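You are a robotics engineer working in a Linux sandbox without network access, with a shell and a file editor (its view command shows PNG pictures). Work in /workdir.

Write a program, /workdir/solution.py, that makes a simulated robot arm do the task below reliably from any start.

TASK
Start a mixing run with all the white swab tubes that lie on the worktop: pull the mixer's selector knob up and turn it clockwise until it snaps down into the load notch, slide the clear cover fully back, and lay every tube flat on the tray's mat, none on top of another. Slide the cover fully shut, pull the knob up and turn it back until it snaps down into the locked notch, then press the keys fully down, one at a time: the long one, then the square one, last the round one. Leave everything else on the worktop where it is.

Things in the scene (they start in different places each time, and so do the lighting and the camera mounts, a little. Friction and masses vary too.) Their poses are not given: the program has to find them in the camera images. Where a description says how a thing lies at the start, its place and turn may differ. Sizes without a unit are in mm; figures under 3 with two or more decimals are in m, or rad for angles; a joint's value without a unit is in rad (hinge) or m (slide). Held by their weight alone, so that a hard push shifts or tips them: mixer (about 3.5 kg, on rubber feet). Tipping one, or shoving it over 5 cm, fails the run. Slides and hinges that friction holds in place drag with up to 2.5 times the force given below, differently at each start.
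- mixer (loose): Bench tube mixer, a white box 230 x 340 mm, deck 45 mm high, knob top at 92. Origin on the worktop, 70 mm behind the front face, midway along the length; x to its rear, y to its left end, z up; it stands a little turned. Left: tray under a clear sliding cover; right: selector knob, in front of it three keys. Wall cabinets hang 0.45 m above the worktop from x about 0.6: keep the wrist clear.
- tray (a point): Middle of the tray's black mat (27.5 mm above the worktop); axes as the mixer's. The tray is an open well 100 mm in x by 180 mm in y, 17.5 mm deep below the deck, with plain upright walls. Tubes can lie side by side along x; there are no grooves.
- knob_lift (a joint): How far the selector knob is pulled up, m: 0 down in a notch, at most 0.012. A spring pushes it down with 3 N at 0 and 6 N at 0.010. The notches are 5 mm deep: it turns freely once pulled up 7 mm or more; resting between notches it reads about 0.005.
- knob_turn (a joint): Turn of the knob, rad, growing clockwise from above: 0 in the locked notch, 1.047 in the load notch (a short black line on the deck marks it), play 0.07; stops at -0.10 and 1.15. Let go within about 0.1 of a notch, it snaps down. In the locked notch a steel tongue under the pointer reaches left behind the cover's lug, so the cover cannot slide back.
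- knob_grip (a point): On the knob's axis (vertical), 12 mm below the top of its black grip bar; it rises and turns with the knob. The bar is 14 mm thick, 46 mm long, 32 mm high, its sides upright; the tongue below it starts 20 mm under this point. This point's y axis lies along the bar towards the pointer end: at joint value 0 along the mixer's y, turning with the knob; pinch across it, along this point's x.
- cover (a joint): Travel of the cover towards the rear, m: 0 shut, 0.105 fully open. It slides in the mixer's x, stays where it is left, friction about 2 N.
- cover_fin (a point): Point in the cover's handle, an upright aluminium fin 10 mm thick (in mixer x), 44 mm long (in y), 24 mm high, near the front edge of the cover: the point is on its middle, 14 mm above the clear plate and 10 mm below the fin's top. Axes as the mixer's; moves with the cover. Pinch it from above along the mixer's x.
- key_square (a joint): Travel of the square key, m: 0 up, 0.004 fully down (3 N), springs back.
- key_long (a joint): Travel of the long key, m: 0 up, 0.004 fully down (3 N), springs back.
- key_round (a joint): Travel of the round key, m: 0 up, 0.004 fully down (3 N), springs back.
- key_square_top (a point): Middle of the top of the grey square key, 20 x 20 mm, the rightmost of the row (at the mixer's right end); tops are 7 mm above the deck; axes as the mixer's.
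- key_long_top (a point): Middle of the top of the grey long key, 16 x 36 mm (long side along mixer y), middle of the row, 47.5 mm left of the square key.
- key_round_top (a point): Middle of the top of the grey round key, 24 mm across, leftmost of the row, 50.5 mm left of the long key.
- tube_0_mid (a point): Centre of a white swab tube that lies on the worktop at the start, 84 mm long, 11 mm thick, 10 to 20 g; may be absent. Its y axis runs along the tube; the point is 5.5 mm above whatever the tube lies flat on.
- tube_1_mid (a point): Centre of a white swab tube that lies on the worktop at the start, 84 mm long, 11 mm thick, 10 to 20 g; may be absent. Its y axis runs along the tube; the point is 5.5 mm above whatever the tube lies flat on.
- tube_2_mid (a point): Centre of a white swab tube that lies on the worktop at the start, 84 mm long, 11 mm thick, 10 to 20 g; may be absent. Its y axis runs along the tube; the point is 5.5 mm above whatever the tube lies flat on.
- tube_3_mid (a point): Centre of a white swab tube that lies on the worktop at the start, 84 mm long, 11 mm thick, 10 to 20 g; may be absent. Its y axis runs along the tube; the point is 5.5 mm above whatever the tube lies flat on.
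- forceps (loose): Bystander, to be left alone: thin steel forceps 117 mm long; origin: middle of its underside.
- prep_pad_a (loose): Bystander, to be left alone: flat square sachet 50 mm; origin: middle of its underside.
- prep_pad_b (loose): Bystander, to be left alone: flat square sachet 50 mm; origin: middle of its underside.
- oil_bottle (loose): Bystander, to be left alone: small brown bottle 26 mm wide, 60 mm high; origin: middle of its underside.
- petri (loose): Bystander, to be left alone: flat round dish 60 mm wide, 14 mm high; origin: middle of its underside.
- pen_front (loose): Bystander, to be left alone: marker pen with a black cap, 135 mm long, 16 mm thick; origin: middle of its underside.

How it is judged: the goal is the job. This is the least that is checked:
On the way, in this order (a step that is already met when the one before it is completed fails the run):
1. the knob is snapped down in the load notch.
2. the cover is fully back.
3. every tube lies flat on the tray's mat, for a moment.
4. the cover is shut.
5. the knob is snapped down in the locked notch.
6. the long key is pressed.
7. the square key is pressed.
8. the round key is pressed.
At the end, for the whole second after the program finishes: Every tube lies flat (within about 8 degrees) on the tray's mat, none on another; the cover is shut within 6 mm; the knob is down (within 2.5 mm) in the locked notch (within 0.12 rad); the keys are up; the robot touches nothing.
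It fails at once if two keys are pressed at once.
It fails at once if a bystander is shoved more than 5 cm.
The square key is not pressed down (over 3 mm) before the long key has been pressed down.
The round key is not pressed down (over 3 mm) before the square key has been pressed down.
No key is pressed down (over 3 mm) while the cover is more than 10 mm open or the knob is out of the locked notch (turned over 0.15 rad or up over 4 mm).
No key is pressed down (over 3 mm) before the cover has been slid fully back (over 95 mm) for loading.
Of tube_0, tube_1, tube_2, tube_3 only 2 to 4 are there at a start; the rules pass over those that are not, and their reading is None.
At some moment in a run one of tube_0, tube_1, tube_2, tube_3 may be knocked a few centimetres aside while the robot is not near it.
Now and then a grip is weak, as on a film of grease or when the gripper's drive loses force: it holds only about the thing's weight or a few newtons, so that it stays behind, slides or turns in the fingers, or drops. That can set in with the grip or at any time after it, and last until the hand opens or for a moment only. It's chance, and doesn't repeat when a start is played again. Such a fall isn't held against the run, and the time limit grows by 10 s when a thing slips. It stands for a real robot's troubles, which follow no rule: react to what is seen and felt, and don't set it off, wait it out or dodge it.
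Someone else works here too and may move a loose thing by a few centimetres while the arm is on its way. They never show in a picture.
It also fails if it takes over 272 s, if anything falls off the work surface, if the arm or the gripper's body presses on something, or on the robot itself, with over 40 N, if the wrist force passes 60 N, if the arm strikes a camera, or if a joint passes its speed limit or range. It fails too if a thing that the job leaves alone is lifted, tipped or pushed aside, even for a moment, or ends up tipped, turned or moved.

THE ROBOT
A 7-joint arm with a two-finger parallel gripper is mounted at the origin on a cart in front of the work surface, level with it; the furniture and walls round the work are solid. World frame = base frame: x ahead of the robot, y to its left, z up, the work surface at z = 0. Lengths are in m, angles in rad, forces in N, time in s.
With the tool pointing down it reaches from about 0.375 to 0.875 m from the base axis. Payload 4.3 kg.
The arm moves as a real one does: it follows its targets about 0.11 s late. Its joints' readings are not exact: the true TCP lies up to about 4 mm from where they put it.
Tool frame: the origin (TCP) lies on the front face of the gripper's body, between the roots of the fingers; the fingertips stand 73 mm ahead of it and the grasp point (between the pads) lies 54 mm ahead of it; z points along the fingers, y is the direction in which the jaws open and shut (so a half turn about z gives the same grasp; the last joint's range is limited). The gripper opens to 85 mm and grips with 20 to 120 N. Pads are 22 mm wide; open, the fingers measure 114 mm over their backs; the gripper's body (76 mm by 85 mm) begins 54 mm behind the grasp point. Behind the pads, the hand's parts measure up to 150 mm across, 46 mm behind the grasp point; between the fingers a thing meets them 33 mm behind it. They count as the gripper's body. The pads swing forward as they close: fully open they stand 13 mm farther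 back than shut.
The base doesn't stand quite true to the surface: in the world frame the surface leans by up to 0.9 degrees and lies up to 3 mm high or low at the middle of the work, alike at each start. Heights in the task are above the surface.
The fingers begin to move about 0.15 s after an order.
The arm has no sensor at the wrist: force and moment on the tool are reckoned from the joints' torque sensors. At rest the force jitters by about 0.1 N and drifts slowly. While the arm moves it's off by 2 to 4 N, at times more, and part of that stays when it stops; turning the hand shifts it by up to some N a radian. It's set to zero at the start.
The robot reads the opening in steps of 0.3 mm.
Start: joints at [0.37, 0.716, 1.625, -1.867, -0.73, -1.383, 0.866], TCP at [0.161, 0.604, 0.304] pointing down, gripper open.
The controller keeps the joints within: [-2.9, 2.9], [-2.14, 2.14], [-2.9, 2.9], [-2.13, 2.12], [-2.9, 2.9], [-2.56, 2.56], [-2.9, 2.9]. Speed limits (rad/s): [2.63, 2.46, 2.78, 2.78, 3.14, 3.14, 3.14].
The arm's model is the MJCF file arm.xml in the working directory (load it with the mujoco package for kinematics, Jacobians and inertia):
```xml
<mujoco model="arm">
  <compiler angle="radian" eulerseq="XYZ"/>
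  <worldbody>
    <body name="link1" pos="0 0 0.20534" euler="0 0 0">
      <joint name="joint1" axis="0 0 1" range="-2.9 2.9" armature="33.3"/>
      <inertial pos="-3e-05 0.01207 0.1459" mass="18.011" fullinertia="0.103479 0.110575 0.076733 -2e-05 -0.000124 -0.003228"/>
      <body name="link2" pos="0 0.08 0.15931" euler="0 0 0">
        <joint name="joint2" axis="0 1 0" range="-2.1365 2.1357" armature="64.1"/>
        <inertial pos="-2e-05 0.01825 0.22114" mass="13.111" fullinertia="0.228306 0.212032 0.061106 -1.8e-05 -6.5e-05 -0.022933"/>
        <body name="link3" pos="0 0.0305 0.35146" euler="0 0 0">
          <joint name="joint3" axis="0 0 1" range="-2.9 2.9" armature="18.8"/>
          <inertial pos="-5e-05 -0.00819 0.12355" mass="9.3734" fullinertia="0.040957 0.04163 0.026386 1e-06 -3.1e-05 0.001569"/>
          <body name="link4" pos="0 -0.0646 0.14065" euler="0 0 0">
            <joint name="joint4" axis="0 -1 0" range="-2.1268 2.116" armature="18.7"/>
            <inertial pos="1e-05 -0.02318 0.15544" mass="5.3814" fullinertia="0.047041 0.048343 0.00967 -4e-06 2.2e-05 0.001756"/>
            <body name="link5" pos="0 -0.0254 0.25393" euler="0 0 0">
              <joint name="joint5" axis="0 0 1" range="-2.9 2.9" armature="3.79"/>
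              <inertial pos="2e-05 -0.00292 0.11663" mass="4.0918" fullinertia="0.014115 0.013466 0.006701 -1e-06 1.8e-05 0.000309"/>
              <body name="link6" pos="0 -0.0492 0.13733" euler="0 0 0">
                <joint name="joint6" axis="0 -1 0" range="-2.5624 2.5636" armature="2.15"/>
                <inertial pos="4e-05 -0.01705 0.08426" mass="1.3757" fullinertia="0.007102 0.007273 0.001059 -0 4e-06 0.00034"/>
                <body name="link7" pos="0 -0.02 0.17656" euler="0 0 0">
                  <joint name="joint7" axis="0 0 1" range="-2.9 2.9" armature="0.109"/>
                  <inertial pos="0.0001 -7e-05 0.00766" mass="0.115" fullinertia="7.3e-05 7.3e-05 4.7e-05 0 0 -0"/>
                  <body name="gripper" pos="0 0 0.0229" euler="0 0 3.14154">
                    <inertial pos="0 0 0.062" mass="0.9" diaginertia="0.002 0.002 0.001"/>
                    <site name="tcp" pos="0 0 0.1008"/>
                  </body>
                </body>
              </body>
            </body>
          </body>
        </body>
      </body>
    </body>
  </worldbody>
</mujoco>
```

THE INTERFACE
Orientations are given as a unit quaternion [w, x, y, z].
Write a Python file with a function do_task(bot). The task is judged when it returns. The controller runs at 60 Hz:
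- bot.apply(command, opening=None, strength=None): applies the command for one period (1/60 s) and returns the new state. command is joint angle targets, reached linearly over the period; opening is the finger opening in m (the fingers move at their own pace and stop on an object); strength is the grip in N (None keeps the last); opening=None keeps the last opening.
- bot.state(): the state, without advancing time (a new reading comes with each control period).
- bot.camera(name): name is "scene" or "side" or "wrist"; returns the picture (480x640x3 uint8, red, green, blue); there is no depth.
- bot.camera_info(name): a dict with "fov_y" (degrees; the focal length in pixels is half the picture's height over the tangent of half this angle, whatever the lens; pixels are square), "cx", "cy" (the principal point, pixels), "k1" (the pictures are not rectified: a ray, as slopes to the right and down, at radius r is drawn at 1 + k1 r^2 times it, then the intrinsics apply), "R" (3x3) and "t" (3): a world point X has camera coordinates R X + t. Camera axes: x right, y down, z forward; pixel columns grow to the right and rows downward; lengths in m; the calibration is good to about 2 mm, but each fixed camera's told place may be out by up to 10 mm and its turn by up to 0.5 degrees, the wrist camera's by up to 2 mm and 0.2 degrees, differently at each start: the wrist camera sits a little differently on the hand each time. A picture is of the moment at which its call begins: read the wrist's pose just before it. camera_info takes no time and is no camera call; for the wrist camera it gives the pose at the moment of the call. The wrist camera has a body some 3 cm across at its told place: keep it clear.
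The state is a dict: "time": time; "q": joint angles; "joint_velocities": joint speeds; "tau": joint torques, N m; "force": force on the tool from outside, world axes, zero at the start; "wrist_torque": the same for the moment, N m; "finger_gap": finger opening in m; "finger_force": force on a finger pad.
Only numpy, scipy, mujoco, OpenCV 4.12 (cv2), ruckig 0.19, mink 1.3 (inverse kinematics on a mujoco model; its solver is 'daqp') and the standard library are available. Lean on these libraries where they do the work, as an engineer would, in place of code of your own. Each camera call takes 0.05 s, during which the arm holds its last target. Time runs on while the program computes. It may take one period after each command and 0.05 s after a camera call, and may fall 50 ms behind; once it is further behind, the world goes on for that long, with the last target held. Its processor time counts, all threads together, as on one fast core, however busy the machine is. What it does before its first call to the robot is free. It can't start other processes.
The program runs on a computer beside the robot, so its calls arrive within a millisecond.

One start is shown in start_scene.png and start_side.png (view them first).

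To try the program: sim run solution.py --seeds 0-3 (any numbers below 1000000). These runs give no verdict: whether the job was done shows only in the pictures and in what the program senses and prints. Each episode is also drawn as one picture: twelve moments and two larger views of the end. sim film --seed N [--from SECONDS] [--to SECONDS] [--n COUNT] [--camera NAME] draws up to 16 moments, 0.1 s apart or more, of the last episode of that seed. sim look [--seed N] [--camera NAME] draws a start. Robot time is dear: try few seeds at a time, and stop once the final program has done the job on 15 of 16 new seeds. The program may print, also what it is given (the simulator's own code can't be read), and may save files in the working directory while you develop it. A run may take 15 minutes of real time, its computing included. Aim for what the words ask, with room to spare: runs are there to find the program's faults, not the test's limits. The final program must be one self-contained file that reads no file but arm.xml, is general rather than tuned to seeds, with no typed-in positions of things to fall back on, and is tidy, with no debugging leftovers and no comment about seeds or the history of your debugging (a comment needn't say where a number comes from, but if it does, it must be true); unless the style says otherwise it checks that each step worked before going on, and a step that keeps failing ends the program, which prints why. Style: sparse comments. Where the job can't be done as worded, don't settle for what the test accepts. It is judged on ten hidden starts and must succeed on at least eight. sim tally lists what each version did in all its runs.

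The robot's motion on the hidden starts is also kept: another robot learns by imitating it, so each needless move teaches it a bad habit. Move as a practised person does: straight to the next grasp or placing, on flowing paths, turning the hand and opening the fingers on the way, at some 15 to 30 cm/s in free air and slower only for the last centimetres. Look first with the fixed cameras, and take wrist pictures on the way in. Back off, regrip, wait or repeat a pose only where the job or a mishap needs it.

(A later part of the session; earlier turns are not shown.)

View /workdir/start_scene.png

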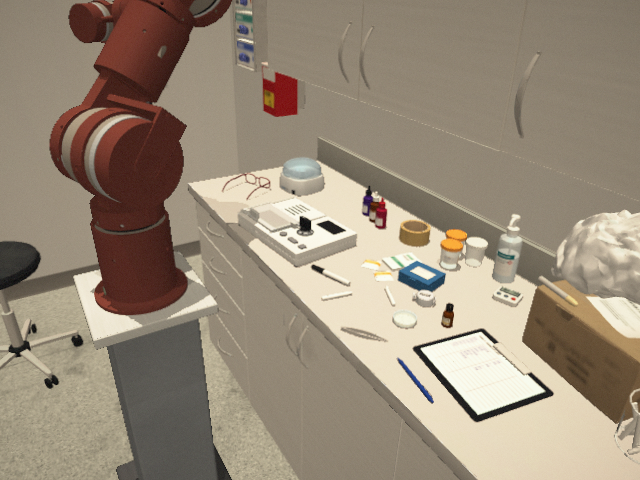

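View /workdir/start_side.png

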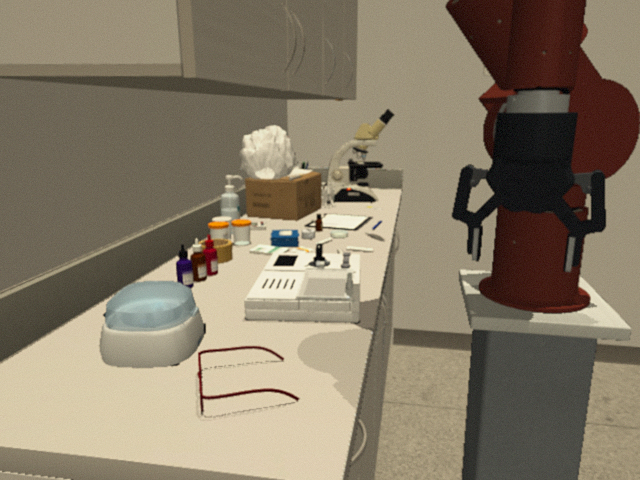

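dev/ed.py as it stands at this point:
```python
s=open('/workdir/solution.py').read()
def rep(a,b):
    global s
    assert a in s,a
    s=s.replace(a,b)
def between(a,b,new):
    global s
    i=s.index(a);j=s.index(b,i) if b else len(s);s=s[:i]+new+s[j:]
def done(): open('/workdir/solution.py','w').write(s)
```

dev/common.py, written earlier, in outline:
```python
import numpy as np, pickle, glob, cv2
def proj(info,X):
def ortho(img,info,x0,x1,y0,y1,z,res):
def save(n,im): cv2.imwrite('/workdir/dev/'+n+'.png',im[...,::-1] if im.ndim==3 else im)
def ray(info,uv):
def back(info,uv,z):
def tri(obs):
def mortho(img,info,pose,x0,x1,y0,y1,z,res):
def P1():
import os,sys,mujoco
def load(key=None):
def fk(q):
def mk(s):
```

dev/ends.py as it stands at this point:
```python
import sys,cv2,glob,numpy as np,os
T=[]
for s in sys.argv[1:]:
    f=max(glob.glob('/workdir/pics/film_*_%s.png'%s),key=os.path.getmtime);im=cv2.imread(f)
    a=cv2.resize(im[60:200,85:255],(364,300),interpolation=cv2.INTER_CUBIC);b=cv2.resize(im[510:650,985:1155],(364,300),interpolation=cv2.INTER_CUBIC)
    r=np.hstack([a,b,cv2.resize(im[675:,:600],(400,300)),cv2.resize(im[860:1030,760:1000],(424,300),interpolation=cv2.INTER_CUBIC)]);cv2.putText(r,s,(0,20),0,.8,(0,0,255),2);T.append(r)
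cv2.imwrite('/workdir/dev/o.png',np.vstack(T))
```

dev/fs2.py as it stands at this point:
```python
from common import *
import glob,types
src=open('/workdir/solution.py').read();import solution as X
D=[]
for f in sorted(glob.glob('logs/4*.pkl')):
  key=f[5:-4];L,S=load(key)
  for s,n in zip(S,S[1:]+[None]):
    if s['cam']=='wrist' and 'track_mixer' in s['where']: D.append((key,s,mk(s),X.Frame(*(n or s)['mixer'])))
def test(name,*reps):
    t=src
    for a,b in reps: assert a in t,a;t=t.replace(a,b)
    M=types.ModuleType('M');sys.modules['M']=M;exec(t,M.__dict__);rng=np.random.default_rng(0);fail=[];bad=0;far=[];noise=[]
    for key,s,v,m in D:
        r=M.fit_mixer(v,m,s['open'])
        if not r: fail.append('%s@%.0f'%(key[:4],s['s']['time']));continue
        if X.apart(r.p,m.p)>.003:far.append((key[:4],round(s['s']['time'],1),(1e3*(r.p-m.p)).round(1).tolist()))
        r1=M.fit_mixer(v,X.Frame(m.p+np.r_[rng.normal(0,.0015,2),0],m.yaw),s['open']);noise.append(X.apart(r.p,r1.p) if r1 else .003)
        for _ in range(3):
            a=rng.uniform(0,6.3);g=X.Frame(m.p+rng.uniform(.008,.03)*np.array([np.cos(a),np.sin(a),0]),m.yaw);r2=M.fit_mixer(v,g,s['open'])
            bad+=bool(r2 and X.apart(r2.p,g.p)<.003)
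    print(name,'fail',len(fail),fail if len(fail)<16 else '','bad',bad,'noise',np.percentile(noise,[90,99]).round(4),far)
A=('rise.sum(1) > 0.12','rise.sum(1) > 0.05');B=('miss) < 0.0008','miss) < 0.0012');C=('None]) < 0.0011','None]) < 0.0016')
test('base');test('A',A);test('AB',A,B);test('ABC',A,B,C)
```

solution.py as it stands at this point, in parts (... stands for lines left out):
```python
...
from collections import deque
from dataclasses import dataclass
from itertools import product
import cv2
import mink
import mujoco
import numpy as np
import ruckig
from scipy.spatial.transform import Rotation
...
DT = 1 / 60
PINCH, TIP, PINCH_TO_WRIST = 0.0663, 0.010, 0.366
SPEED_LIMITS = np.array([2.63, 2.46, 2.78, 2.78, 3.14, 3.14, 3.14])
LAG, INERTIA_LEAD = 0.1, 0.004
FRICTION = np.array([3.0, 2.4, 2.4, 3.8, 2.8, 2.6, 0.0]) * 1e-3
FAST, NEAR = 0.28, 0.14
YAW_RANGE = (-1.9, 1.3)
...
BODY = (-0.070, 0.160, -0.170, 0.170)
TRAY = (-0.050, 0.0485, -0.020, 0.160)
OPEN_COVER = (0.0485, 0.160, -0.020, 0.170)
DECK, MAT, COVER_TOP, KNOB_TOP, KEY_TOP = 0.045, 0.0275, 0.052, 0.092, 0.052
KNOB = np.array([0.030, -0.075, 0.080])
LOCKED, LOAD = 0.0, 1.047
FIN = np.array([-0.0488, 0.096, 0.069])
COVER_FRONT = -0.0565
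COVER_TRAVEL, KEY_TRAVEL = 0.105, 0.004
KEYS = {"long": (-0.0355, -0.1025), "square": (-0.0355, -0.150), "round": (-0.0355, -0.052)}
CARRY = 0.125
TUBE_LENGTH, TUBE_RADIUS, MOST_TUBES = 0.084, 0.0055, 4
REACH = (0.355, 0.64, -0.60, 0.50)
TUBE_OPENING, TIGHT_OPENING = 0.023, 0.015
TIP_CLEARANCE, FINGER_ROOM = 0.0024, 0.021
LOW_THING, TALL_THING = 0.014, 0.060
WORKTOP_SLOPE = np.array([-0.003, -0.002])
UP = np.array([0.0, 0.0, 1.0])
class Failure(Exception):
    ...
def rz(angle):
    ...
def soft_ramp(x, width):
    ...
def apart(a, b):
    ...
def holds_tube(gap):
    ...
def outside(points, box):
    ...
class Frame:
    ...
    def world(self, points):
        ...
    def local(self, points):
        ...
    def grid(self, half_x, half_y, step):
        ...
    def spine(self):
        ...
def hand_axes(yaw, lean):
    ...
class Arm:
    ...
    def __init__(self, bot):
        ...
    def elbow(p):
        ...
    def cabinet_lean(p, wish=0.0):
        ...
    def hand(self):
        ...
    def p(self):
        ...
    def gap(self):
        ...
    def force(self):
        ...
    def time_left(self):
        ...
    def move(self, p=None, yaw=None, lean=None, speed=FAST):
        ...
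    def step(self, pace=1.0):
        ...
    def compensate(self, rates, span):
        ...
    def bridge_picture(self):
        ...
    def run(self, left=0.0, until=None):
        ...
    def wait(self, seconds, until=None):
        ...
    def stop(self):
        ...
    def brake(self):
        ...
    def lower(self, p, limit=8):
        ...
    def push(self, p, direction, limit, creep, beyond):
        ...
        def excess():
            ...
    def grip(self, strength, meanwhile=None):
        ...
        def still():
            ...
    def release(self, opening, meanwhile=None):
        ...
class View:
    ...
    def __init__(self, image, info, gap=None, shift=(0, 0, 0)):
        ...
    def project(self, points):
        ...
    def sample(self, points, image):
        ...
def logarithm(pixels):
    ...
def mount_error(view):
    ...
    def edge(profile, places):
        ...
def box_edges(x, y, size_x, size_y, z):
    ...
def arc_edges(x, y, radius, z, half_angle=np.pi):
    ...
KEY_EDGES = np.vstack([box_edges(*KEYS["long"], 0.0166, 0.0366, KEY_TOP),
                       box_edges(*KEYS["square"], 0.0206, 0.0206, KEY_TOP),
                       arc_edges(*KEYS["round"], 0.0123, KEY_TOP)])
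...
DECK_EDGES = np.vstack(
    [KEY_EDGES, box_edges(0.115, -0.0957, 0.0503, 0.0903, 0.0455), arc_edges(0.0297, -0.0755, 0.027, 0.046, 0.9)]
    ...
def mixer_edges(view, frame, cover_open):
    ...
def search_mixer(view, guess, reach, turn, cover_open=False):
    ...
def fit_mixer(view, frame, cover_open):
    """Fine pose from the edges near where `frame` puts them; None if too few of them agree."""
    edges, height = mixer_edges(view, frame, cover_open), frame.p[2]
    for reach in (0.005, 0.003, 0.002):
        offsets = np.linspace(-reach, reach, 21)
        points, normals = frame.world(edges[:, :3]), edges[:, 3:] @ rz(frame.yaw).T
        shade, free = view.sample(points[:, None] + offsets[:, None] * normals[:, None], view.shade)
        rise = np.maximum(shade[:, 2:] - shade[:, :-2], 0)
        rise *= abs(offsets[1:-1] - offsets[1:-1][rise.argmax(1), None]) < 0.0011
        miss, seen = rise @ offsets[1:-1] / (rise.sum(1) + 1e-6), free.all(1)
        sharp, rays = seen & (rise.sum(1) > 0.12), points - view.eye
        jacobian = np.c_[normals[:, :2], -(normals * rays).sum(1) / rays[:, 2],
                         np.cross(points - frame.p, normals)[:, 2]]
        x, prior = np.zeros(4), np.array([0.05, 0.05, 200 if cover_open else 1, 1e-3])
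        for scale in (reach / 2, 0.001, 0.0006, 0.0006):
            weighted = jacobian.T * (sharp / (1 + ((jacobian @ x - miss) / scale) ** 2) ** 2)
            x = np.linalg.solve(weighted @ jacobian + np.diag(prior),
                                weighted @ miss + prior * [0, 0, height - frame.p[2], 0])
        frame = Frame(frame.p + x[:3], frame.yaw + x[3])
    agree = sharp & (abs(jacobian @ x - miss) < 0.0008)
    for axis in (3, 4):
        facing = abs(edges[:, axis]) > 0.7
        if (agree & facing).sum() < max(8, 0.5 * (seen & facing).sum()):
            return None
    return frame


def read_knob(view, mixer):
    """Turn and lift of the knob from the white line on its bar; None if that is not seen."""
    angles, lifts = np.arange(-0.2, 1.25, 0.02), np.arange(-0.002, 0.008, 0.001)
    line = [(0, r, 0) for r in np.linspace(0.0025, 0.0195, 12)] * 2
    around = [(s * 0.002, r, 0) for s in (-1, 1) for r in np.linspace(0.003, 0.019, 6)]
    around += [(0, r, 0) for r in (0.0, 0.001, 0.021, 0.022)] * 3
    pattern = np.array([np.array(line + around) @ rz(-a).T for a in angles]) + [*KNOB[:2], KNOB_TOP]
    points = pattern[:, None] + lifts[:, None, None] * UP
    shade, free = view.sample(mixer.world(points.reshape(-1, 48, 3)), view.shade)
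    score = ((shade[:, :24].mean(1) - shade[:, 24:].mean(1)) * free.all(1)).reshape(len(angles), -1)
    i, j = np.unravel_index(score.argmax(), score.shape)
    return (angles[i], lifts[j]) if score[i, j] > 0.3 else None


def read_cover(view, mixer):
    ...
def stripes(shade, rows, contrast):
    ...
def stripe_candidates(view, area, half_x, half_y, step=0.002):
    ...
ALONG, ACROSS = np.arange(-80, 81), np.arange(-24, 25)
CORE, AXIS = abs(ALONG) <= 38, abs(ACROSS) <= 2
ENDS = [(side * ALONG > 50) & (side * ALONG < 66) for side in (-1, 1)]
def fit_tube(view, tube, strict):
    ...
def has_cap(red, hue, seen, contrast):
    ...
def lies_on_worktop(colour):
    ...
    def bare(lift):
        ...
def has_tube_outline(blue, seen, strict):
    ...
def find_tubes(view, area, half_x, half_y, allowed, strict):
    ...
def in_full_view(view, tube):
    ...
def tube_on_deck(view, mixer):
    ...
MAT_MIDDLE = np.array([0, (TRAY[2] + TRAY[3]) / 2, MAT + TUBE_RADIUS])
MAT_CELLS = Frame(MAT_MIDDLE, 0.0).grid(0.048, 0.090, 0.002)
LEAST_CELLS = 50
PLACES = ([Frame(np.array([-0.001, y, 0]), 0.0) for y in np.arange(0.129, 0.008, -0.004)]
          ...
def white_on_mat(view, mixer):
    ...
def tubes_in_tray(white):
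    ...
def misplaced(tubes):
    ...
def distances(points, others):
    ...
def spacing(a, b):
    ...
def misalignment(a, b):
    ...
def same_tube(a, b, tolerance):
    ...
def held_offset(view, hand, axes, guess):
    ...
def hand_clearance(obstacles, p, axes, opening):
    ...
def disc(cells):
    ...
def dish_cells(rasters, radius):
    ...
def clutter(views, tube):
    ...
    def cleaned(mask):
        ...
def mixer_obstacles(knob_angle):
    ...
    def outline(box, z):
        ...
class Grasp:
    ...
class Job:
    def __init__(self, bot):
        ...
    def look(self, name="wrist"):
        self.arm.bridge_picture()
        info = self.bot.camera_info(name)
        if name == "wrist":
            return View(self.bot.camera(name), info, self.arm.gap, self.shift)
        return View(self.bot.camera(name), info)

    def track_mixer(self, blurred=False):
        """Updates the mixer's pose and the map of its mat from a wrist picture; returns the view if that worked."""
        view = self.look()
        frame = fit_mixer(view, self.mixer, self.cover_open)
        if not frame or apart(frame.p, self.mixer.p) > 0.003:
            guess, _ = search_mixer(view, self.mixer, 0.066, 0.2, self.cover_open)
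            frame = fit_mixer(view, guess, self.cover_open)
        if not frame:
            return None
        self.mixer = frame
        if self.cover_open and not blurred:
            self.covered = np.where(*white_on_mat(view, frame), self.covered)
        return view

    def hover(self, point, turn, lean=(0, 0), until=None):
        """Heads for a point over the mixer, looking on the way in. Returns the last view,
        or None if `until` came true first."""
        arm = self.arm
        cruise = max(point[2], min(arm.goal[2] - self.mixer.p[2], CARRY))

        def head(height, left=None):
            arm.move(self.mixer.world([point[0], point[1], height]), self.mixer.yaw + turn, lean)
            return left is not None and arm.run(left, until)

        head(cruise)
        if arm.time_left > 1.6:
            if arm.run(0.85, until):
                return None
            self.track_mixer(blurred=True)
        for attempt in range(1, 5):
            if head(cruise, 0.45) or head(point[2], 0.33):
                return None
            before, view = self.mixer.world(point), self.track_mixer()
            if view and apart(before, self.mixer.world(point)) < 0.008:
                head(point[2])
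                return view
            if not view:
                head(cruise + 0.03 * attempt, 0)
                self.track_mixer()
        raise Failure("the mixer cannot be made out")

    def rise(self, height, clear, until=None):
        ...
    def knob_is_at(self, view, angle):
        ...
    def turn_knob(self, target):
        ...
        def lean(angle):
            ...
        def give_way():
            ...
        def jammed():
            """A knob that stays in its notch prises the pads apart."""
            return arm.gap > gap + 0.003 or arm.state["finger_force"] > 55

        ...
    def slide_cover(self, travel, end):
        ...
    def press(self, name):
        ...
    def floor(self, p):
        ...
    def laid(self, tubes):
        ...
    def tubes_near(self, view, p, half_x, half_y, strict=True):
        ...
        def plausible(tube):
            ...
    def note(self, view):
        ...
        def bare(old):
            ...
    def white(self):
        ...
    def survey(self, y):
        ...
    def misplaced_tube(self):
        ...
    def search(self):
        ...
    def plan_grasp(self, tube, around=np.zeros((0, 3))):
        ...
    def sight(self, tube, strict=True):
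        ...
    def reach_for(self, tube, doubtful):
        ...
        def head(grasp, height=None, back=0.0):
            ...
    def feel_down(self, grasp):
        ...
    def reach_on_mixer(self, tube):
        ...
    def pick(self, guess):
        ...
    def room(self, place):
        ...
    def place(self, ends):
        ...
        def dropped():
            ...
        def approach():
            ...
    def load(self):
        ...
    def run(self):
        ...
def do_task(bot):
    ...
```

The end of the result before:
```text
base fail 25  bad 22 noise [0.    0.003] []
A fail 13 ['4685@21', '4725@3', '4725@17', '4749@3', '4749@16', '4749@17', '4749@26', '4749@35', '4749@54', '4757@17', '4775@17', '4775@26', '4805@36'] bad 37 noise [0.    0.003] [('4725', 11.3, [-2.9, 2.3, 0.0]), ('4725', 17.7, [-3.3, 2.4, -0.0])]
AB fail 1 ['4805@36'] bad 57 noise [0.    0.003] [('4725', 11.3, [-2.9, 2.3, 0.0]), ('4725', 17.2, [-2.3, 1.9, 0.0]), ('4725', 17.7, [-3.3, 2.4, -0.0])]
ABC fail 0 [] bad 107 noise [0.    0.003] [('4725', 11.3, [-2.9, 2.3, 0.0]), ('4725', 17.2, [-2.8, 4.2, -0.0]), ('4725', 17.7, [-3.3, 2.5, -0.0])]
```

```bash
cd /workdir/dev && cat > e19.py <<'EOF'
from ed import *
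rep("rise.sum(1) > 0.12","rise.sum(1) > 0.05")
rep('''    """Fine pose from the edges near where `frame` puts them; None if too few of them agree."""''',
'''    """Fine pose from the edges near where `frame` puts them, and the share of them that agree."""''')
between('''    agree = sharp & (abs(jacobian''','''def read_knob''','''    agree, facing = sharp & (abs(jacobian @ x - miss) < 0.0012), abs(edges[:, 3:5]) > 0.7
    shares = facing[agree].sum(0) / np.maximum(facing[seen].sum(0), 16)
    return frame, shares.mean() * (shares.min() >= 0.5)


''')
between('''        frame = fit_mixer(view, self.mixer, self.cover_open)''','''        self.mixer = frame''','''        frame, share = fit_mixer(view, self.mixer, self.cover_open)
        if share < 0.92 or apart(frame.p, self.mixer.p) > 0.003:
            guess, _ = search_mixer(view, self.mixer, 0.066, 0.2, self.cover_open)
            frame, share = max((frame, share), fit_mixer(view, guess, self.cover_open), key=lambda fit: fit[1])
        if not share:
            return None
''')
rep('''        for attempt in range(1, 5):
''','''        for attempt in range(5):
''')
done()
EOF
python e19.py; cat > fs3.py <<'EOF'
from common import *
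import glob,time,solution as X
D=[]
for f in sorted(glob.glob('logs/4*.pkl')):
  key=f[5:-4];L,S=load(key)
  for s,n in zip(S,S[1:]+[None]):
    if s['cam']=='wrist' and 'track_mixer' in s['where']: D.append((key,s,mk(s),X.Frame(*(n or s)['mixer'])))
rng=np.random.default_rng(0);T=[];bad=[];fail=[];far=[];f2=0
def go(v,m,o):
    j=X.Job.__new__(X.Job);j.mixer=m;j.cover_open=o;j.look=lambda:v;return j.track_mixer(True) and j.mixer
for key,s,v,m in D:
    t=time.time();r=go(v,m,s['open']);T.append(time.time()-t);tag='%s@%.0f'%(key[:4],s['s']['time'])
    if not r:fail.append(tag);continue
    if X.apart(r.p,m.p)>.002:far.append((tag,(1e3*(r.p-m.p)).round(1).tolist()))
    for _ in range(2):
        a=rng.uniform(0,6.3);r2=go(v,X.Frame(m.p+rng.uniform(.008,.04)*np.array([np.cos(a),np.sin(a),0]),m.yaw+rng.normal(0,.03)),s['open'])
        f2+=not r2
        if r2 and X.apart(r2.p,r.p)>.003:bad.append((tag,s['where'][-22:],(1e3*(r2.p-r.p)).round().tolist()))
print(len(D),'fail',fail,f2,'\nfar',far,'\nbad',bad,'\ntime',np.percentile(T,[25,50,75,90,100]).round(3))
EOF
python fs3.py
```

```text
379 fail [] 8 
far [('4685@2', [-0.7, 3.1, -0.4]), ('4725@11', [-2.9, 2.3, 0.0]), ('4725@17', [-3.4, 6.6, 0.0]), ('4725@18', [-3.3, 2.4, -0.0]), ('4749@8', [-0.7, 5.4, -0.2]), ('4749@17', [0.1, 2.9, 0.0]), ('4749@25', [1.3, 3.6, 0.0]), ('4749@35', [-0.3, -2.1, -0.0]), ('4775@3', [0.2, -2.3, -0.2]), ('4805@3', [-0.9, 2.8, 1.2]), ('4805@11', [-0.6, 2.4, 0.0]), ('4805@26', [-0.2, 2.0, 0.0]), ('4805@36', [2.1, -0.1, 0.0]), ('4805@55', [0.4, 2.2, -0.1])] 
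bad [('4685@8', 'over/hover/track_mixer', [0.0, 3.0, -0.0]), ('4685@8', 'over/hover/track_mixer', [0.0, 3.0, -0.0]), ('4685@23', 'load/place/track_mixer', [-15.0, -2.0, -0.0]), ('4687@11', 'lide_cover/track_mixer', [-15.0, -3.0, -0.0]), ('4687@40', 'check_tray/track_mixer', [-34.0, -0.0, 0.0]), ('4687@52', 'over/hover/track_mixer', [-29.0, -6.0, -0.0]), ('4687@54', 'lide_cover/track_mixer', [3.0, -10.0, -0.0]), ('4687@54', 'over/hover/track_mixer', [2.0, -10.0, -0.0]), ('4702@19', 'load/place/track_mixer', [-15.0, -1.0, -0.0]), ('4725@8', 'over/hover/track_mixer', [-3.0, 6.0, 0.0]), ('4725@8', 'over/hover/track_mixer', [-2.0, 3.0, -0.0]), ('4725@11', 'lide_cover/track_mixer', [-15.0, -3.0, -0.0]), ('4749@3', 'knob/hover/track_mixer', [-1.0, 4.0, 1.0]), ('4749@8', 'over/hover/track_mixer', [1.0, -5.0, 0.0]), ('4749@8', 'over/hover/track_mixer', [1.0, -5.0, 0.0]), ('4749@11', 'lide_cover/track_mixer', [-15.0, -3.0, -0.0]), ('4749@25', 'oach/hover/track_mixer', [1.0, -4.0, -0.0]), ('4757@19', 'load/place/track_mixer', [-15.0, -1.0, -0.0]), ('4757@19', 'load/place/track_mixer', [-15.0, -1.0, -0.0]), ('4760@11', 'lide_cover/track_mixer', [-15.0, -2.0, -0.0]), ('4760@28', 'load/place/track_mixer', [-19.0, 3.0, 0.0]), ('4775@20', 'load/place/track_mixer', [-15.0, -1.0, -0.0]), ('4805@3', 'knob/hover/track_mixer', [1.0, -3.0, -1.0]), ('4805@8', 'over/hover/track_mixer', [-0.0, 6.0, 0.0]), ('4805@17', 'oach/hover/track_mixer', [-1.0, 4.0, 0.0]), ('4805@17', 'oach/hover/track_mixer', [-1.0, 4.0, 0.0]), ('4805@20', 'load/place/track_mixer', [-15.0, -1.0, -0.0]), ('4805@20', 'load/place/track_mixer', [-15.0, -1.0, -0.0]), ('4805@36', 'oach/hover/track_mixer', [-0.0, 5.0, 0.0]), ('4819@32', 'lide_cover/track_mixer', [-15.0, -2.0, -0.0]), ('4844@11', 'lide_cover/track_mixer', [-15.0, -1.0, -0.0]), ('4844@19', 'load/place/track_mixer', [-15.0, -1.0, -0.0]), ('4844@49', 'lide_cover/track_mixer', [-15.0, -1.0, -0.0]), ('4844@49', 'lide_cover/track_mixer', [-15.0, -1.0, -0.0]), ('4857@20',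 'load/place/track_mixer', [-15.0, -3.0, -0.0]), ('4866@20', 'load/place/track_mixer', [-30.0, -3.0, -0.0]), ('4866@28', 'load/place/track_mixer', [-30.0, -3.0, -0.0]), ('4871@26', 'load/place/track_mixer', [-29.0, -6.0, -0.0]), ('4963@21', 'load/place/track_mixer', [-29.0, -5.0, -0.0])] 
time [0.002 0.002 0.047 0.06  0.068]
```

```bash
cd /workdir/dev && cat > e20.py <<'EOF'
from ed import *
between('''        if share < 0.92 or apart(frame.p''','''        if not share:''','''        if share < 0.9 or apart(frame.p, self.mixer.p) > 0.003:
            guess, _ = search_mixer(view, self.mixer, 0.066, 0.2, self.cover_open)
            other, other_share = fit_mixer(view, guess, self.cover_open)
            if other_share > share + 0.08 * (apart(frame.p, self.mixer.p) < 0.003):
                frame, share = other, other_share
''')
done()
EOF
python e20.py; python fs3.py | sed 's/bad \[.*/bad .../' ; python fs3.py | grep -o "('[0-9@]*', '[a-z_/]*hover[^)]*)" | head -30; cd ..;  awk 'length>120{print FILENAME": "FNR}' solution.py; sim run solution.py --seeds 210,212,214,215; sim tally | tail -1; python dev/ends.py 210 212 214 215
```

View /workdir/dev/o.png

```text
379 fail [] 8 
far [('4725@11', [-2.9, 2.3, 0.0]), ('4725@17', [-3.4, 6.6, 0.0]), ('4725@18', [-3.3, 2.4, -0.0]), ('4749@17', [-0.5, 2.3, 0.0]), ('4749@25', [1.3, 3.6, 0.0]), ('4749@35', [-0.3, -2.1, -0.0]), ('4775@3', [0.2, -2.3, -0.2]), ('4805@11', [-0.7, 2.4, 0.0]), ('4805@36', [2.1, -0.1, 0.0]), ('4805@55', [0.4, 2.2, -0.1])] 
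bad ...
time [0.002 0.002 0.002 0.061 0.077]
('4685@2', 'knob/hover/track_mixer', [-1.0, 3.0, 0.0])
('4685@2', 'knob/hover/track_mixer', [-1.0, 3.0, 0.0])
('4685@8', 'over/hover/track_mixer', [0.0, 3.0, -0.0])
('4685@8', 'over/hover/track_mixer', [0.0, 3.0, -0.0])
('4687@52', 'over/hover/track_mixer', [-29.0, -6.0, -0.0])
('4687@54', 'over/hover/track_mixer', [2.0, -10.0, -0.0])
('4725@8', 'over/hover/track_mixer', [-3.0, 6.0, 0.0])
('4725@8', 'over/hover/track_mixer', [-2.0, 3.0, -0.0])
('4749@3', 'knob/hover/track_mixer', [-1.0, 4.0, 1.0])
('4749@25', 'oach/hover/track_mixer', [1.0, -4.0, -0.0])
('4805@3', 'knob/hover/track_mixer', [-1.0, 3.0, 2.0])
('4805@8', 'over/hover/track_mixer', [-0.0, 6.0, 0.0])
('4805@17', 'oach/hover/track_mixer', [-1.0, 4.0, 0.0])
('4805@17', 'oach/hover/track_mixer', [-1.0, 4.0, 0.0])
('4805@26', 'oach/hover/track_mixer', [-0.0, 4.0, 0.0])
('4805@36', 'oach/hover/track_mixer', [-0.0, 5.0, 0.0])
seed 210: ran (48.76 s, 0.23 s of it while the program computed)
  peaks (forces smoothed over 0.04 s; joint_speed as a share of its limit): {'wrist_N': 23.46, 'joint_speed': 0.47}; upsets: ['tube_0 was moved 23 mm at 14.7 s', 'tube_0 knocked at 41.0 s']
seed 212: ran (56.03 s, 0.23 s of it while the program computed)
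  peaks (forces smoothed over 0.04 s; joint_speed as a share of its limit): {'wrist_N': 22.39, 'joint_speed': 0.47}
seed 214: ran (48.42 s, 0.2 s of it while the program computed)
  peaks (forces smoothed over 0.04 s; joint_speed as a share of its limit): {'wrist_N': 22.87, 'joint_speed': 0.52}; upsets: ['mixer was moved 24 mm at 2.0 s', 'tube_3 knocked at 21.2 s']
seed 215: ran (47.43 s, 0.22 s of it while the program computed)
  peaks (forces smoothed over 0.04 s; joint_speed as a share of its limit): {'wrist_N': 23.43, 'joint_speed': 0.59}; upsets: ['mixer was moved 25 mm at 2.2 s']
seed 210 drawn, picture: /workdir/pics/film_65_210.png
seed 212 drawn, picture: /workdir/pics/film_65_212.png
seed 214 drawn, picture: /workdir/pics/film_65_214.png
seed 215 drawn, picture: /workdir/pics/film_65_215.png
4 run
version 31, solution.py as it stands: 4 runs, on seeds 210,212,214-215; peak wrist force 24 N, highest fall 2 mm, largest shift of a thing to be left alone 0 mm
```

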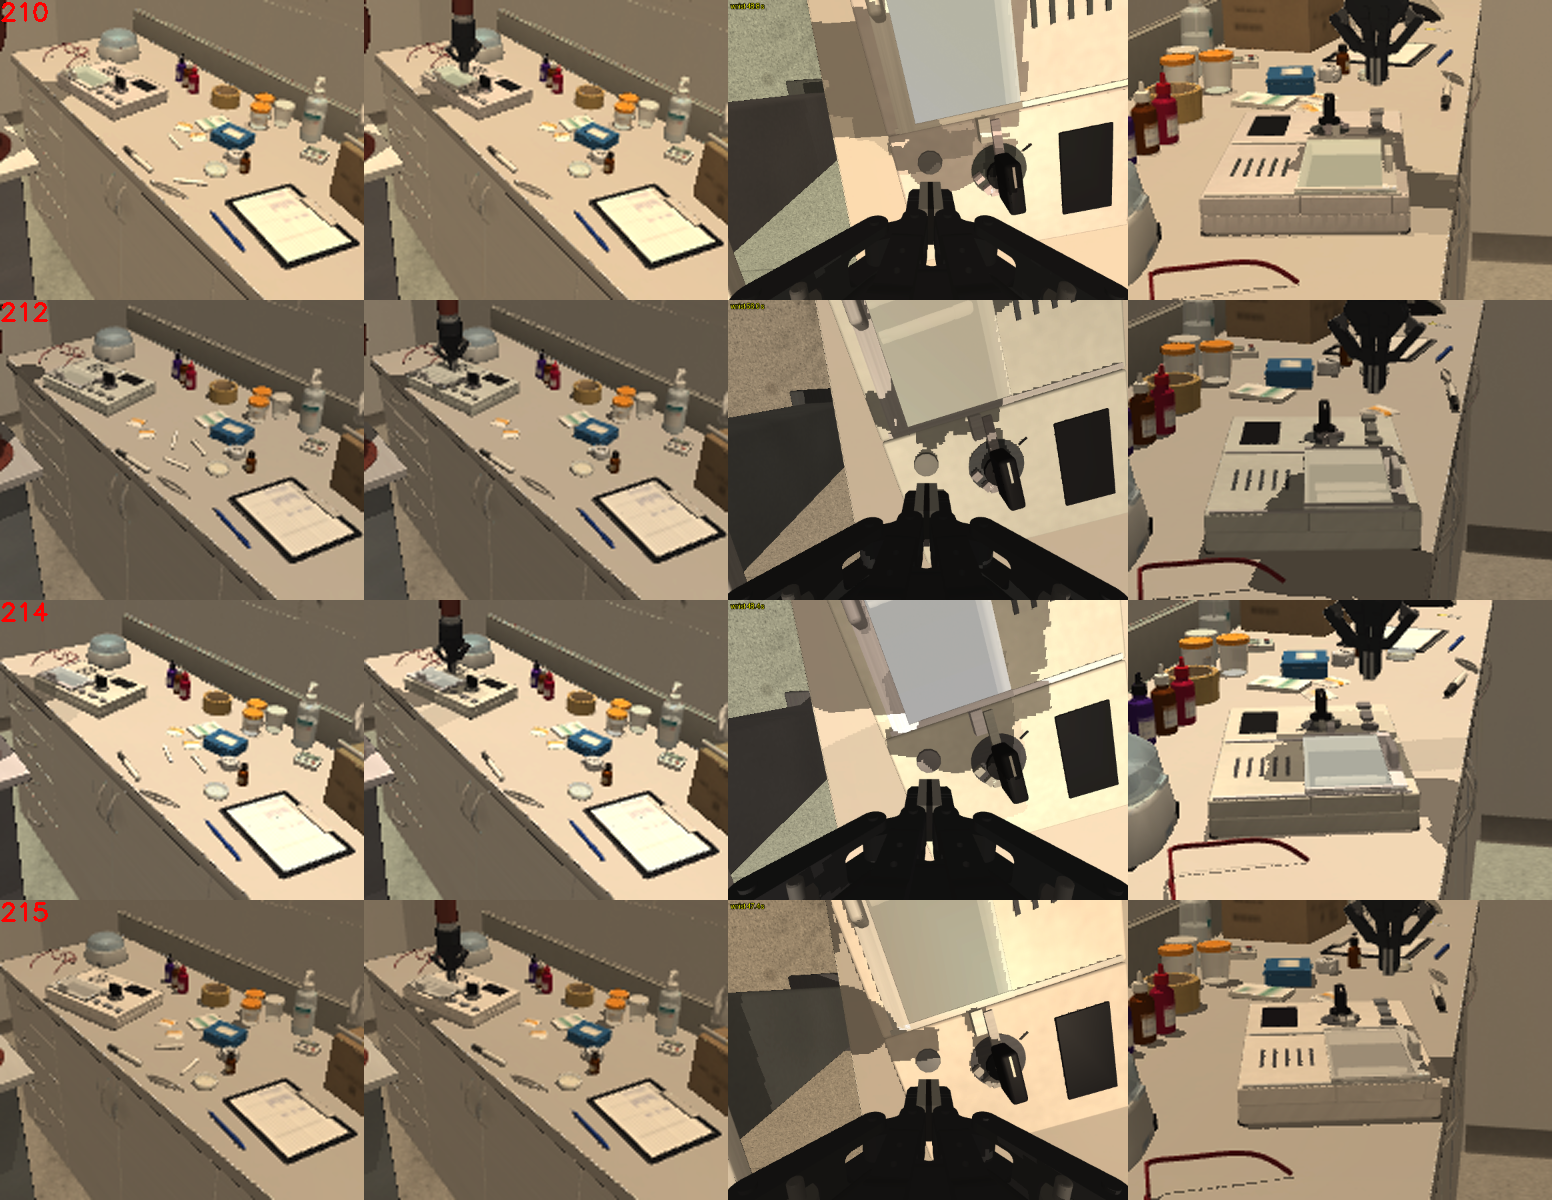

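```bash
cd /workdir && sed -i 's/A knob that stays in its notch prises the pads apart./A knob that cannot turn prises the pads apart./' solution.py && python - <<'EOF'
import ast,re
s=open('solution.py').read();t=ast.parse(s)
names=[n.name for n in ast.walk(t) if isinstance(n,(ast.FunctionDef,ast.ClassDef))]+[x.id for n in t.body if isinstance(n,ast.Assign) for x in ast.walk(n.targets[0]) if isinstance(x,ast.Name)]+[a.asname or a.name for n in t.body if isinstance(n,(ast.Import,ast.ImportFrom)) for a in n.names]
print('unused',[n for n in names if len(re.findall(r'\b%s\b'%n,s))<2]);print(re.findall(r'.*(?:seed|debug|TODO|open\().*',s))
EOF
sed -n 176,222p solution.py; sed -n '/def track_mixer/,/def rise/p' solution.py; sed -n '/    def place/,$p' solution.py
```

```text
unused ['do_task']
[]
            ask.max_velocity, ask.max_acceleration, ask.max_jerk = [speed], [min(0.7, 0.1 + 2.2 * speed)], [3.0]
            ruckig.Ruckig(1).calculate(ask, path)
            self.strokes.append((self.clock, path, d / length))

    def step(self, pace=1.0):
        pace, self.behind = pace + self.behind, 0.0
        self.clock += pace * DT
        self.strokes = [s for s in self.strokes if self.clock < s[0] + s[1].duration]
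        if self.drift:
            self.goal[:3] += self.drift() * DT
        self.pose, lead = self.goal.copy(), np.zeros(3)
        for start, path, d in self.strokes:
            (distance,), _, (acceleration,) = path.at_time(self.clock - start)
            self.pose += distance * d
            lead += INERTIA_LEAD * min(pace, 1) * acceleration * d[:3]
        p, (yaw, lean_x, lean_y, elbow) = self.pose[:3] + lead + self.trim, self.pose[3:]
        axes = hand_axes(yaw, (lean_x - self.cabinet_lean(self.pose, -lean_x), lean_y))
        self.hand_task.set_target(
            mink.SE3.from_rotation_and_translation(mink.SO3.from_matrix(axes), p - PINCH * axes[:, 2]))
        self.elbow_task.set_target(np.full(7, self.elbow(self.pose) + elbow))
        span = max(pace, 1) * DT
        rates = mink.solve_ik(self.config, [self.hand_task, self.elbow_task], span, "daqp", 1e-6, limits=self.limits)
        self.config.integrate_inplace(rates, span)
        self.compensate(rates, span)
        self.state = self.bot.apply(self.config.q + self.friction - self.absorbed, self.opening, self.strength)
        self.trail.append(np.r_[self.state["time"], self.pose[:3]])

    def compensate(self, rates, span):
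        """Makes up for joint friction and the remaining path error until the servos do, at low speed."""
        self.friction += (FRICTION * np.sign(rates) - self.friction) * (1 - np.exp(-abs(rates) * span / 0.001))
        if self.touching:
            self.absorbed, self.trim = self.friction.copy(), np.zeros(3)
            self.trail.clear()
        elif abs(rates).max() < 0.3:
            self.absorbed += (self.friction - self.absorbed) * span / 0.2
            self.trim -= self.trim * span / 0.2
        if len(self.trail) == self.trail.maxlen:
            times, *path = np.transpose(self.trail)
            due = [np.interp(times[-1] - LAG, times, coordinate) for coordinate in path]
            self.trim = np.clip(self.trim + 2 * span * (due - self.p), -0.008, 0.008)

    def bridge_picture(self):
        """The target is held for three periods during a picture: half is gone ahead, half caught up."""
        if self.strokes:
            self.step(2.5)
            self.behind = 1.5

    def track_mixer(self, blurred=False):
        """Updates the mixer's pose and the map of its mat from a wrist picture; returns the view if that worked."""
        view = self.look()
        frame, share = fit_mixer(view, self.mixer, self.cover_open)
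        if share < 0.9 or apart(frame.p, self.mixer.p) > 0.003:
            guess, _ = search_mixer(view, self.mixer, 0.066, 0.2, self.cover_open)
            other, other_share = fit_mixer(view, guess, self.cover_open)
            if other_share > share + 0.08 * (apart(frame.p, self.mixer.p) < 0.003):
                frame, share = other, other_share
        if not share:
            return None
        self.mixer = frame
        if self.cover_open and not blurred:
            self.covered = np.where(*white_on_mat(view, frame), self.covered)
        return view

    def hover(self, point, turn, lean=(0, 0), until=None):
        """Heads for a point over the mixer, looking on the way in. Returns the last view,
        or None if `until` came true first."""
        arm = self.arm
        cruise = max(point[2], min(arm.goal[2] - self.mixer.p[2], CARRY))

        def head(height, left=None):
            arm.move(self.mixer.world([point[0], point[1], height]), self.mixer.yaw + turn, lean)
            return left is not None and arm.run(left, until)

        head(cruise)
        if arm.time_left > 1.6:
            if arm.run(0.85, until):
                return None
            self.track_mixer(blurred=True)
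        for attempt in range(5):
            if head(cruise, 0.45) or head(point[2], 0.33):
                return None
            before, view = self.mixer.world(point), self.track_mixer()
            if view and apart(before, self.mixer.world(point)) < 0.008:
                head(point[2])
                return view
            if not view:
                head(cruise + 0.03 * attempt, 0)
                self.track_mixer()
        raise Failure("the mixer cannot be made out")

    def rise(self, height, clear, until=None):
    def place(self, ends):
        """Lays the held tube on the mat, at the leftmost roomy place; False if it does not arrive there."""
        arm, gaps = self.arm, []

        def dropped():
            gaps.append(arm.gap)
            return not holds_tube(arm.gap)

        def approach():
            place = max(PLACES, key=self.room)
            return place, self.hover(place.world([-offset, 0, CARRY]), place.yaw, until=dropped)

        if dropped():
            arm.release(max(TUBE_OPENING, arm.gap + 0.006))
            return False
        self.rise(CARRY, 0.1 if arm.p[2] > MAT else 0.033, dropped)
        offset = ends[:, 0].mean()
        spot, view = (None, None) if dropped() else approach()
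        if view and self.room(spot) < min(max(map(self.room, PLACES)) - 0.002, FINGER_ROOM):
            spot, view = approach()
        if not view:
            arm.brake()
            return False
        seen = held_offset(view, *arm.hand(), offset)
        if seen is None:
            arm.move(self.mixer.world(spot.world([-offset - 0.015, 0, CARRY])))
            arm.run(0.1)
            seen = held_offset(self.look(), *arm.hand(), offset + 0.015)
        if seen is not None and abs(seen - offset) > 0.003:
            offset = seen
        p = self.mixer.world(spot.world([-offset, 0, MAT + TIP]))
        hanging = ends @ hand_axes(arm.goal[3], (-arm.cabinet_lean(p), 0)).T
        # If the gap has changed, the grip gave way and the tube may have slid to the fingertips.
        spare = 0.006 if np.ptp(gaps[6:]) > 0.0002 else 0.002
        lowest = TIP_CLEARANCE + (2 * TUBE_RADIUS if self.room(spot) < FINGER_ROOM - 0.003 else 0)
        arm.lower(p + max(spare - hanging[:, 2].min() - TIP, lowest) * UP, 10)
        arm.release(0.019, lambda: self.note(self.look("scene")))
        self.rise(CARRY, COVER_TOP + TIP + 0.01)
        arm.opening = 0.042
        arm.run(0, lambda: arm.pose[2] > self.mixer.p[2] + 0.11)
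        self.track_mixer()
        return (len(tubes_in_tray(self.white)) > self.loaded
                or (distances(self.white, spot.spine()) < 0.012).sum() > LEAST_CELLS)

    def load(self):
        self.note(self.look("scene"))
        lost = None
        for _ in range(14):
            nearest = min(self.waiting, key=lambda t: (-self.waiting[t], apart(t.p, self.mixer.p)), default=None)
            tube = lost or self.misplaced_tube() or (self.loaded < MOST_TUBES and nearest)
            if not tube:
                return
            ends = self.pick(tube)
            if ends is None and not lost:
                print("no tube here after all")
                self.note(self.look())
            elif ends is not None and self.place(ends):
                self.loaded, lost = self.loaded + 1, None
            else:
                print("the tube got away; looking for it")
                lost = self.search()
        raise Failure("the tubes cannot be loaded")

    def run(self):
        self.turn_knob(LOAD)
        self.note(self.look("scene"))
        self.slide_cover(0.0, COVER_TRAVEL)
        self.load()
        self.slide_cover(COVER_TRAVEL, 0.0)
        self.turn_knob(LOCKED)
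        for name in KEYS:
            self.press(name)
        self.rise(CARRY, CARRY)


def do_task(bot):
    try:
        Job(bot).run()
    except Failure as reason:
        print(f"Stopped: {reason}.")
```

```bash
cd /workdir && cat > dev/fin.sh <<'EOF'
#!/bin/bash
cd /workdir; sim run solution.py --seeds $1 | grep -v drawn | tee dev/last.txt; cat dev/last.txt >> dev/final.txt; sim tally | tail -1
python - <<'PY'
import re,subprocess,cv2,numpy as np
R=re.findall(r'seed (\d+): \w+ \(([\d.]+) s',open('dev/last.txt').read())
subprocess.run(['python','dev/ends.py']+[s for s,_ in R]);im=cv2.imread('dev/o.png');T=[]
for s,t in R:
    t=float(t);f=subprocess.run(['sim','film','--seed',s,'--from',str(t-19.6),'--to',str(t-19.0),'--n','2','--camera','wrist'],capture_output=True,text=True).stdout.split()[-1]
    a=cv2.imread(f);w=a.shape[0]*4//3;T.append(cv2.resize(a[:,:2*w] if a.shape[1]>=2*w else a,(800,300)))
cv2.imwrite('dev/o.png',np.hstack([im[:,:1128],np.vstack(T)]))
PY
EOF
chmod +x dev/fin.sh; dev/fin.sh 300-303
```

View /workdir/dev/o.png

```text
seed 300: ran (131.02 s, 0.27 s of it while the program computed)
  peaks (forces smoothed over 0.04 s; joint_speed as a share of its limit): {'wrist_N': 27.43, 'joint_speed': 0.59}; upsets: ['tube_0 was moved 15 mm at 13.4 s']
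  printed:
    a tube does not lie flat; laying it anew
    the tube got away; looking for it
    a tube does not lie flat; laying it anew
    the tube got away; looking for it
    a tube does not lie flat; laying it anew
    the tube got away; looking for it
    a tube does not lie flat; laying it anew
    the tube got away; looking for it
    a tube does not lie flat; laying it anew
    the tube got away; looking for it
    a tube does not lie flat; laying it anew
    the tube got away; looking for it
    a tube does not lie flat; laying it anew
    the tube got away; looking for it
    a tube does not lie flat; laying it anew
    a tube does not lie flat; laying it anew
    the tube got away; looking for it
    a tube does not lie flat; laying it anew
    the tube got away; looking for it
    Stopped: the tubes cannot be loaded.
seed 301: ran (70.72 s, 0.23 s of it while the program computed)
  peaks (forces smoothed over 0.04 s; joint_speed as a share of its limit): {'wrist_N': 20.38, 'joint_speed': 0.54}; upsets: ['tube_0 was moved 23 mm at 3.0 s']
seed 302: ran (56.09 s, 0.23 s of it while the program computed)
  peaks (forces smoothed over 0.04 s; joint_speed as a share of its limit): {'wrist_N': 21.31, 'joint_speed': 0.55}; upsets: ['tube_0 was moved 35 mm at 21.3 s']
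seed 303: ran (16.3 s, 0.2 s of it while the program computed)
  peaks (forces smoothed over 0.04 s; joint_speed as a share of its limit): {'wrist_N': 29.07, 'joint_speed': 0.42}
  printed:
    Stopped: the hand ran into something.
4 run
version 32, solution.py as it stands: 4 runs, on seeds 300-303; peak wrist force 29 N, highest fall 3 mm, largest shift of a thing to be left alone 0 mm
```

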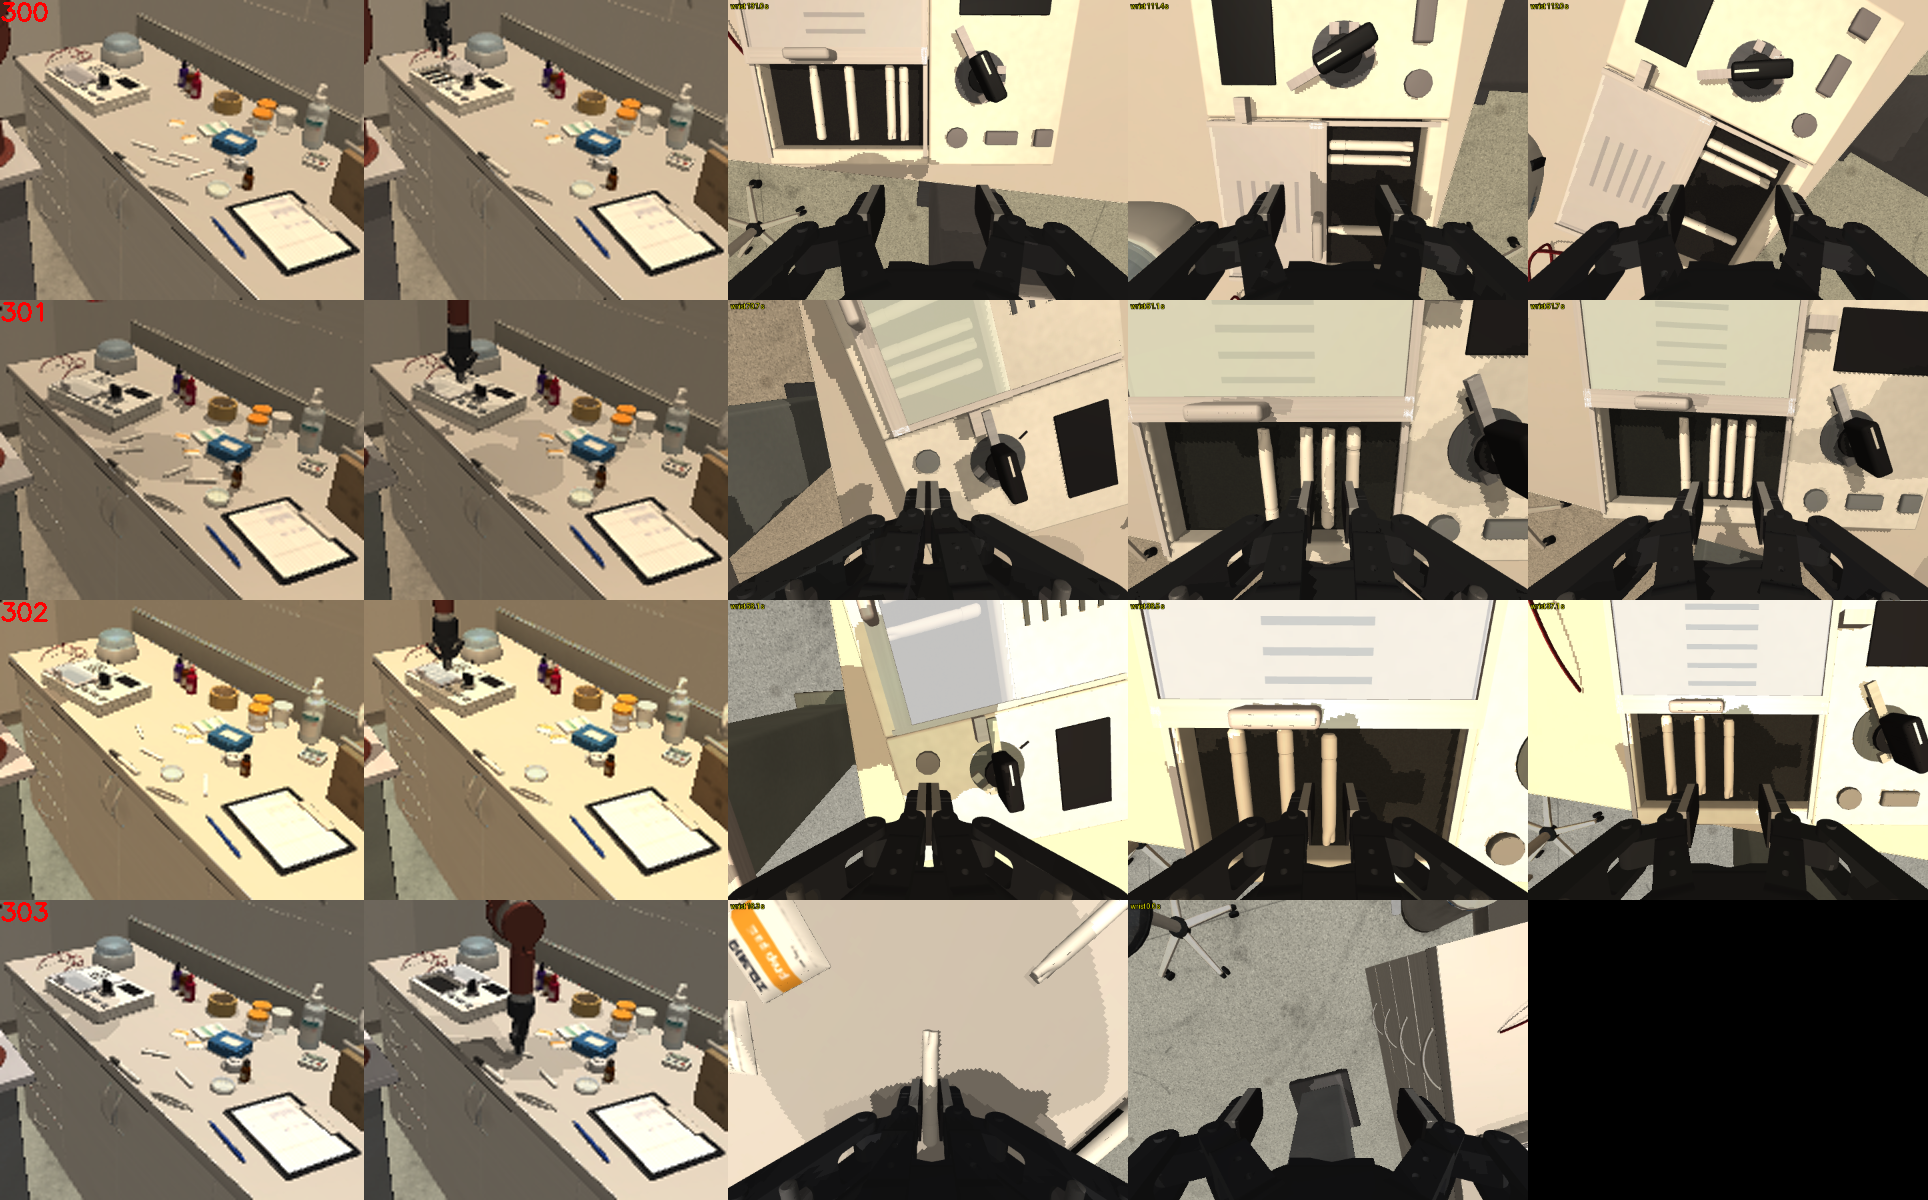

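```bash
cd /workdir/dev && (echo CUT=52; cat cut.py) > h1.py; ./go 300 dev/h1.py; (echo CUT=21; cat cut.py) > h1.py; ./go 301,303 dev/h1.py
```

```text
seed 300: ran (53.32 s, 0.22 s of it while the program computed)
  peaks (forces smoothed over 0.04 s; joint_speed as a share of its limit): {'wrist_N': 19.94, 'joint_speed': 0.56}; upsets: ['tube_0 was moved 15 mm at 13.4 s']
  printed:
    log 4734479
    6.8 turn_knob ([0.4547, 0.2086, 0.0006], [[0.51, -0.4], [0.45, -0.2], [0.52, -0.31], [0.45, -0.3]])
    11.2 slide_cover ([0.4528, 0.2097, 0.0006], [[0.5, -0.4], [0.45, -0.2], [0.45, -0.3], [0.52, -0.31]])
    19.8 place (True, [[-0.002, 0.108], [0.03, 0.15]], [[0.5, -0.32], [0.5, -0.4], [0.45, -0.3]])
    20.7 a tube does not lie flat; laying it anew
    25.0 place (False, [[-0.001, 0.109], [0.017, -0.028]], [[0.5, -0.32], [0.5, -0.4], [0.45, -0.3]])
    25.0 the tube got away; looking for it
    27.5 search []
    28.4 a tube does not lie flat; laying it anew
    32.7 place (False, [[-0.001, 0.109], [0.018, -0.023]], [[0.5, -0.4], [0.5, -0.32], [0.45, -0.3]])
    32.7 the tube got away; looking for it
    35.2 search []
    36.1 a tube does not lie flat; laying it anew
    40.4 place (False, [[-0.001, 0.109], [0.023, -0.022]], [[0.51, -0.4], [0.5, -0.32], [0.45, -0.3]])
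    40.4 the tube got away; looking for it
    42.8 search []
    51.1 place (True, [[0.001, 0.109], [-0.001, 0.07], [0.035, 0.159]], [[0.5, -0.4], [0.5, -0.32]])
    52.0 a tube does not lie flat; laying it anew
    52.0 Stopped: cut.
    mixer [0.453 0.208 0.001] 0.11
seed 300 drawn, picture: /workdir/pics/film_70_300.png
1 run
seed 301: ran (22.31 s, 0.26 s of it while the program computed)
  peaks (forces smoothed over 0.04 s; joint_speed as a share of its limit): {'wrist_N': 21.61, 'joint_speed': 0.53}; upsets: ['tube_0 was moved 23 mm at 3.0 s']
  printed:
    log 4956442
    7.0 turn_knob ([0.4845, 0.1361, 0.0007], [[0.53, -0.39]])
    11.4 slide_cover ([0.4828, 0.1364, 0.0001], [[0.5, -0.33], [0.51, -0.1], [0.45, -0.16], [0.53, -0.39]])
    21.0 Stopped: cut.
    mixer [0.484 0.136 0.   ] 0.26
seed 303: ran (22.32 s, 0.25 s of it while the program computed)
  peaks (forces smoothed over 0.04 s; joint_speed as a share of its limit): {'wrist_N': 27.25, 'joint_speed': 0.42}
  printed:
    log 4931893
    6.9 turn_knob ([0.4765, 0.17, 0.0005], [[0.47, -0.39], [0.48, -0.25]])
    11.4 slide_cover ([0.4748, 0.1712, -0.0], [[0.47, -0.39], [0.48, -0.25]])
    19.6 place (True, [[-0.001, 0.129]], [[0.48, -0.39]])
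    21.0 Stopped: cut.
    mixer [ 0.474  0.17  -0.   ] 0.1
seed 301 drawn, picture: /workdir/pics/film_72_301.png
seed 303 drawn, picture: /workdir/pics/film_72_303.png
2 run
```

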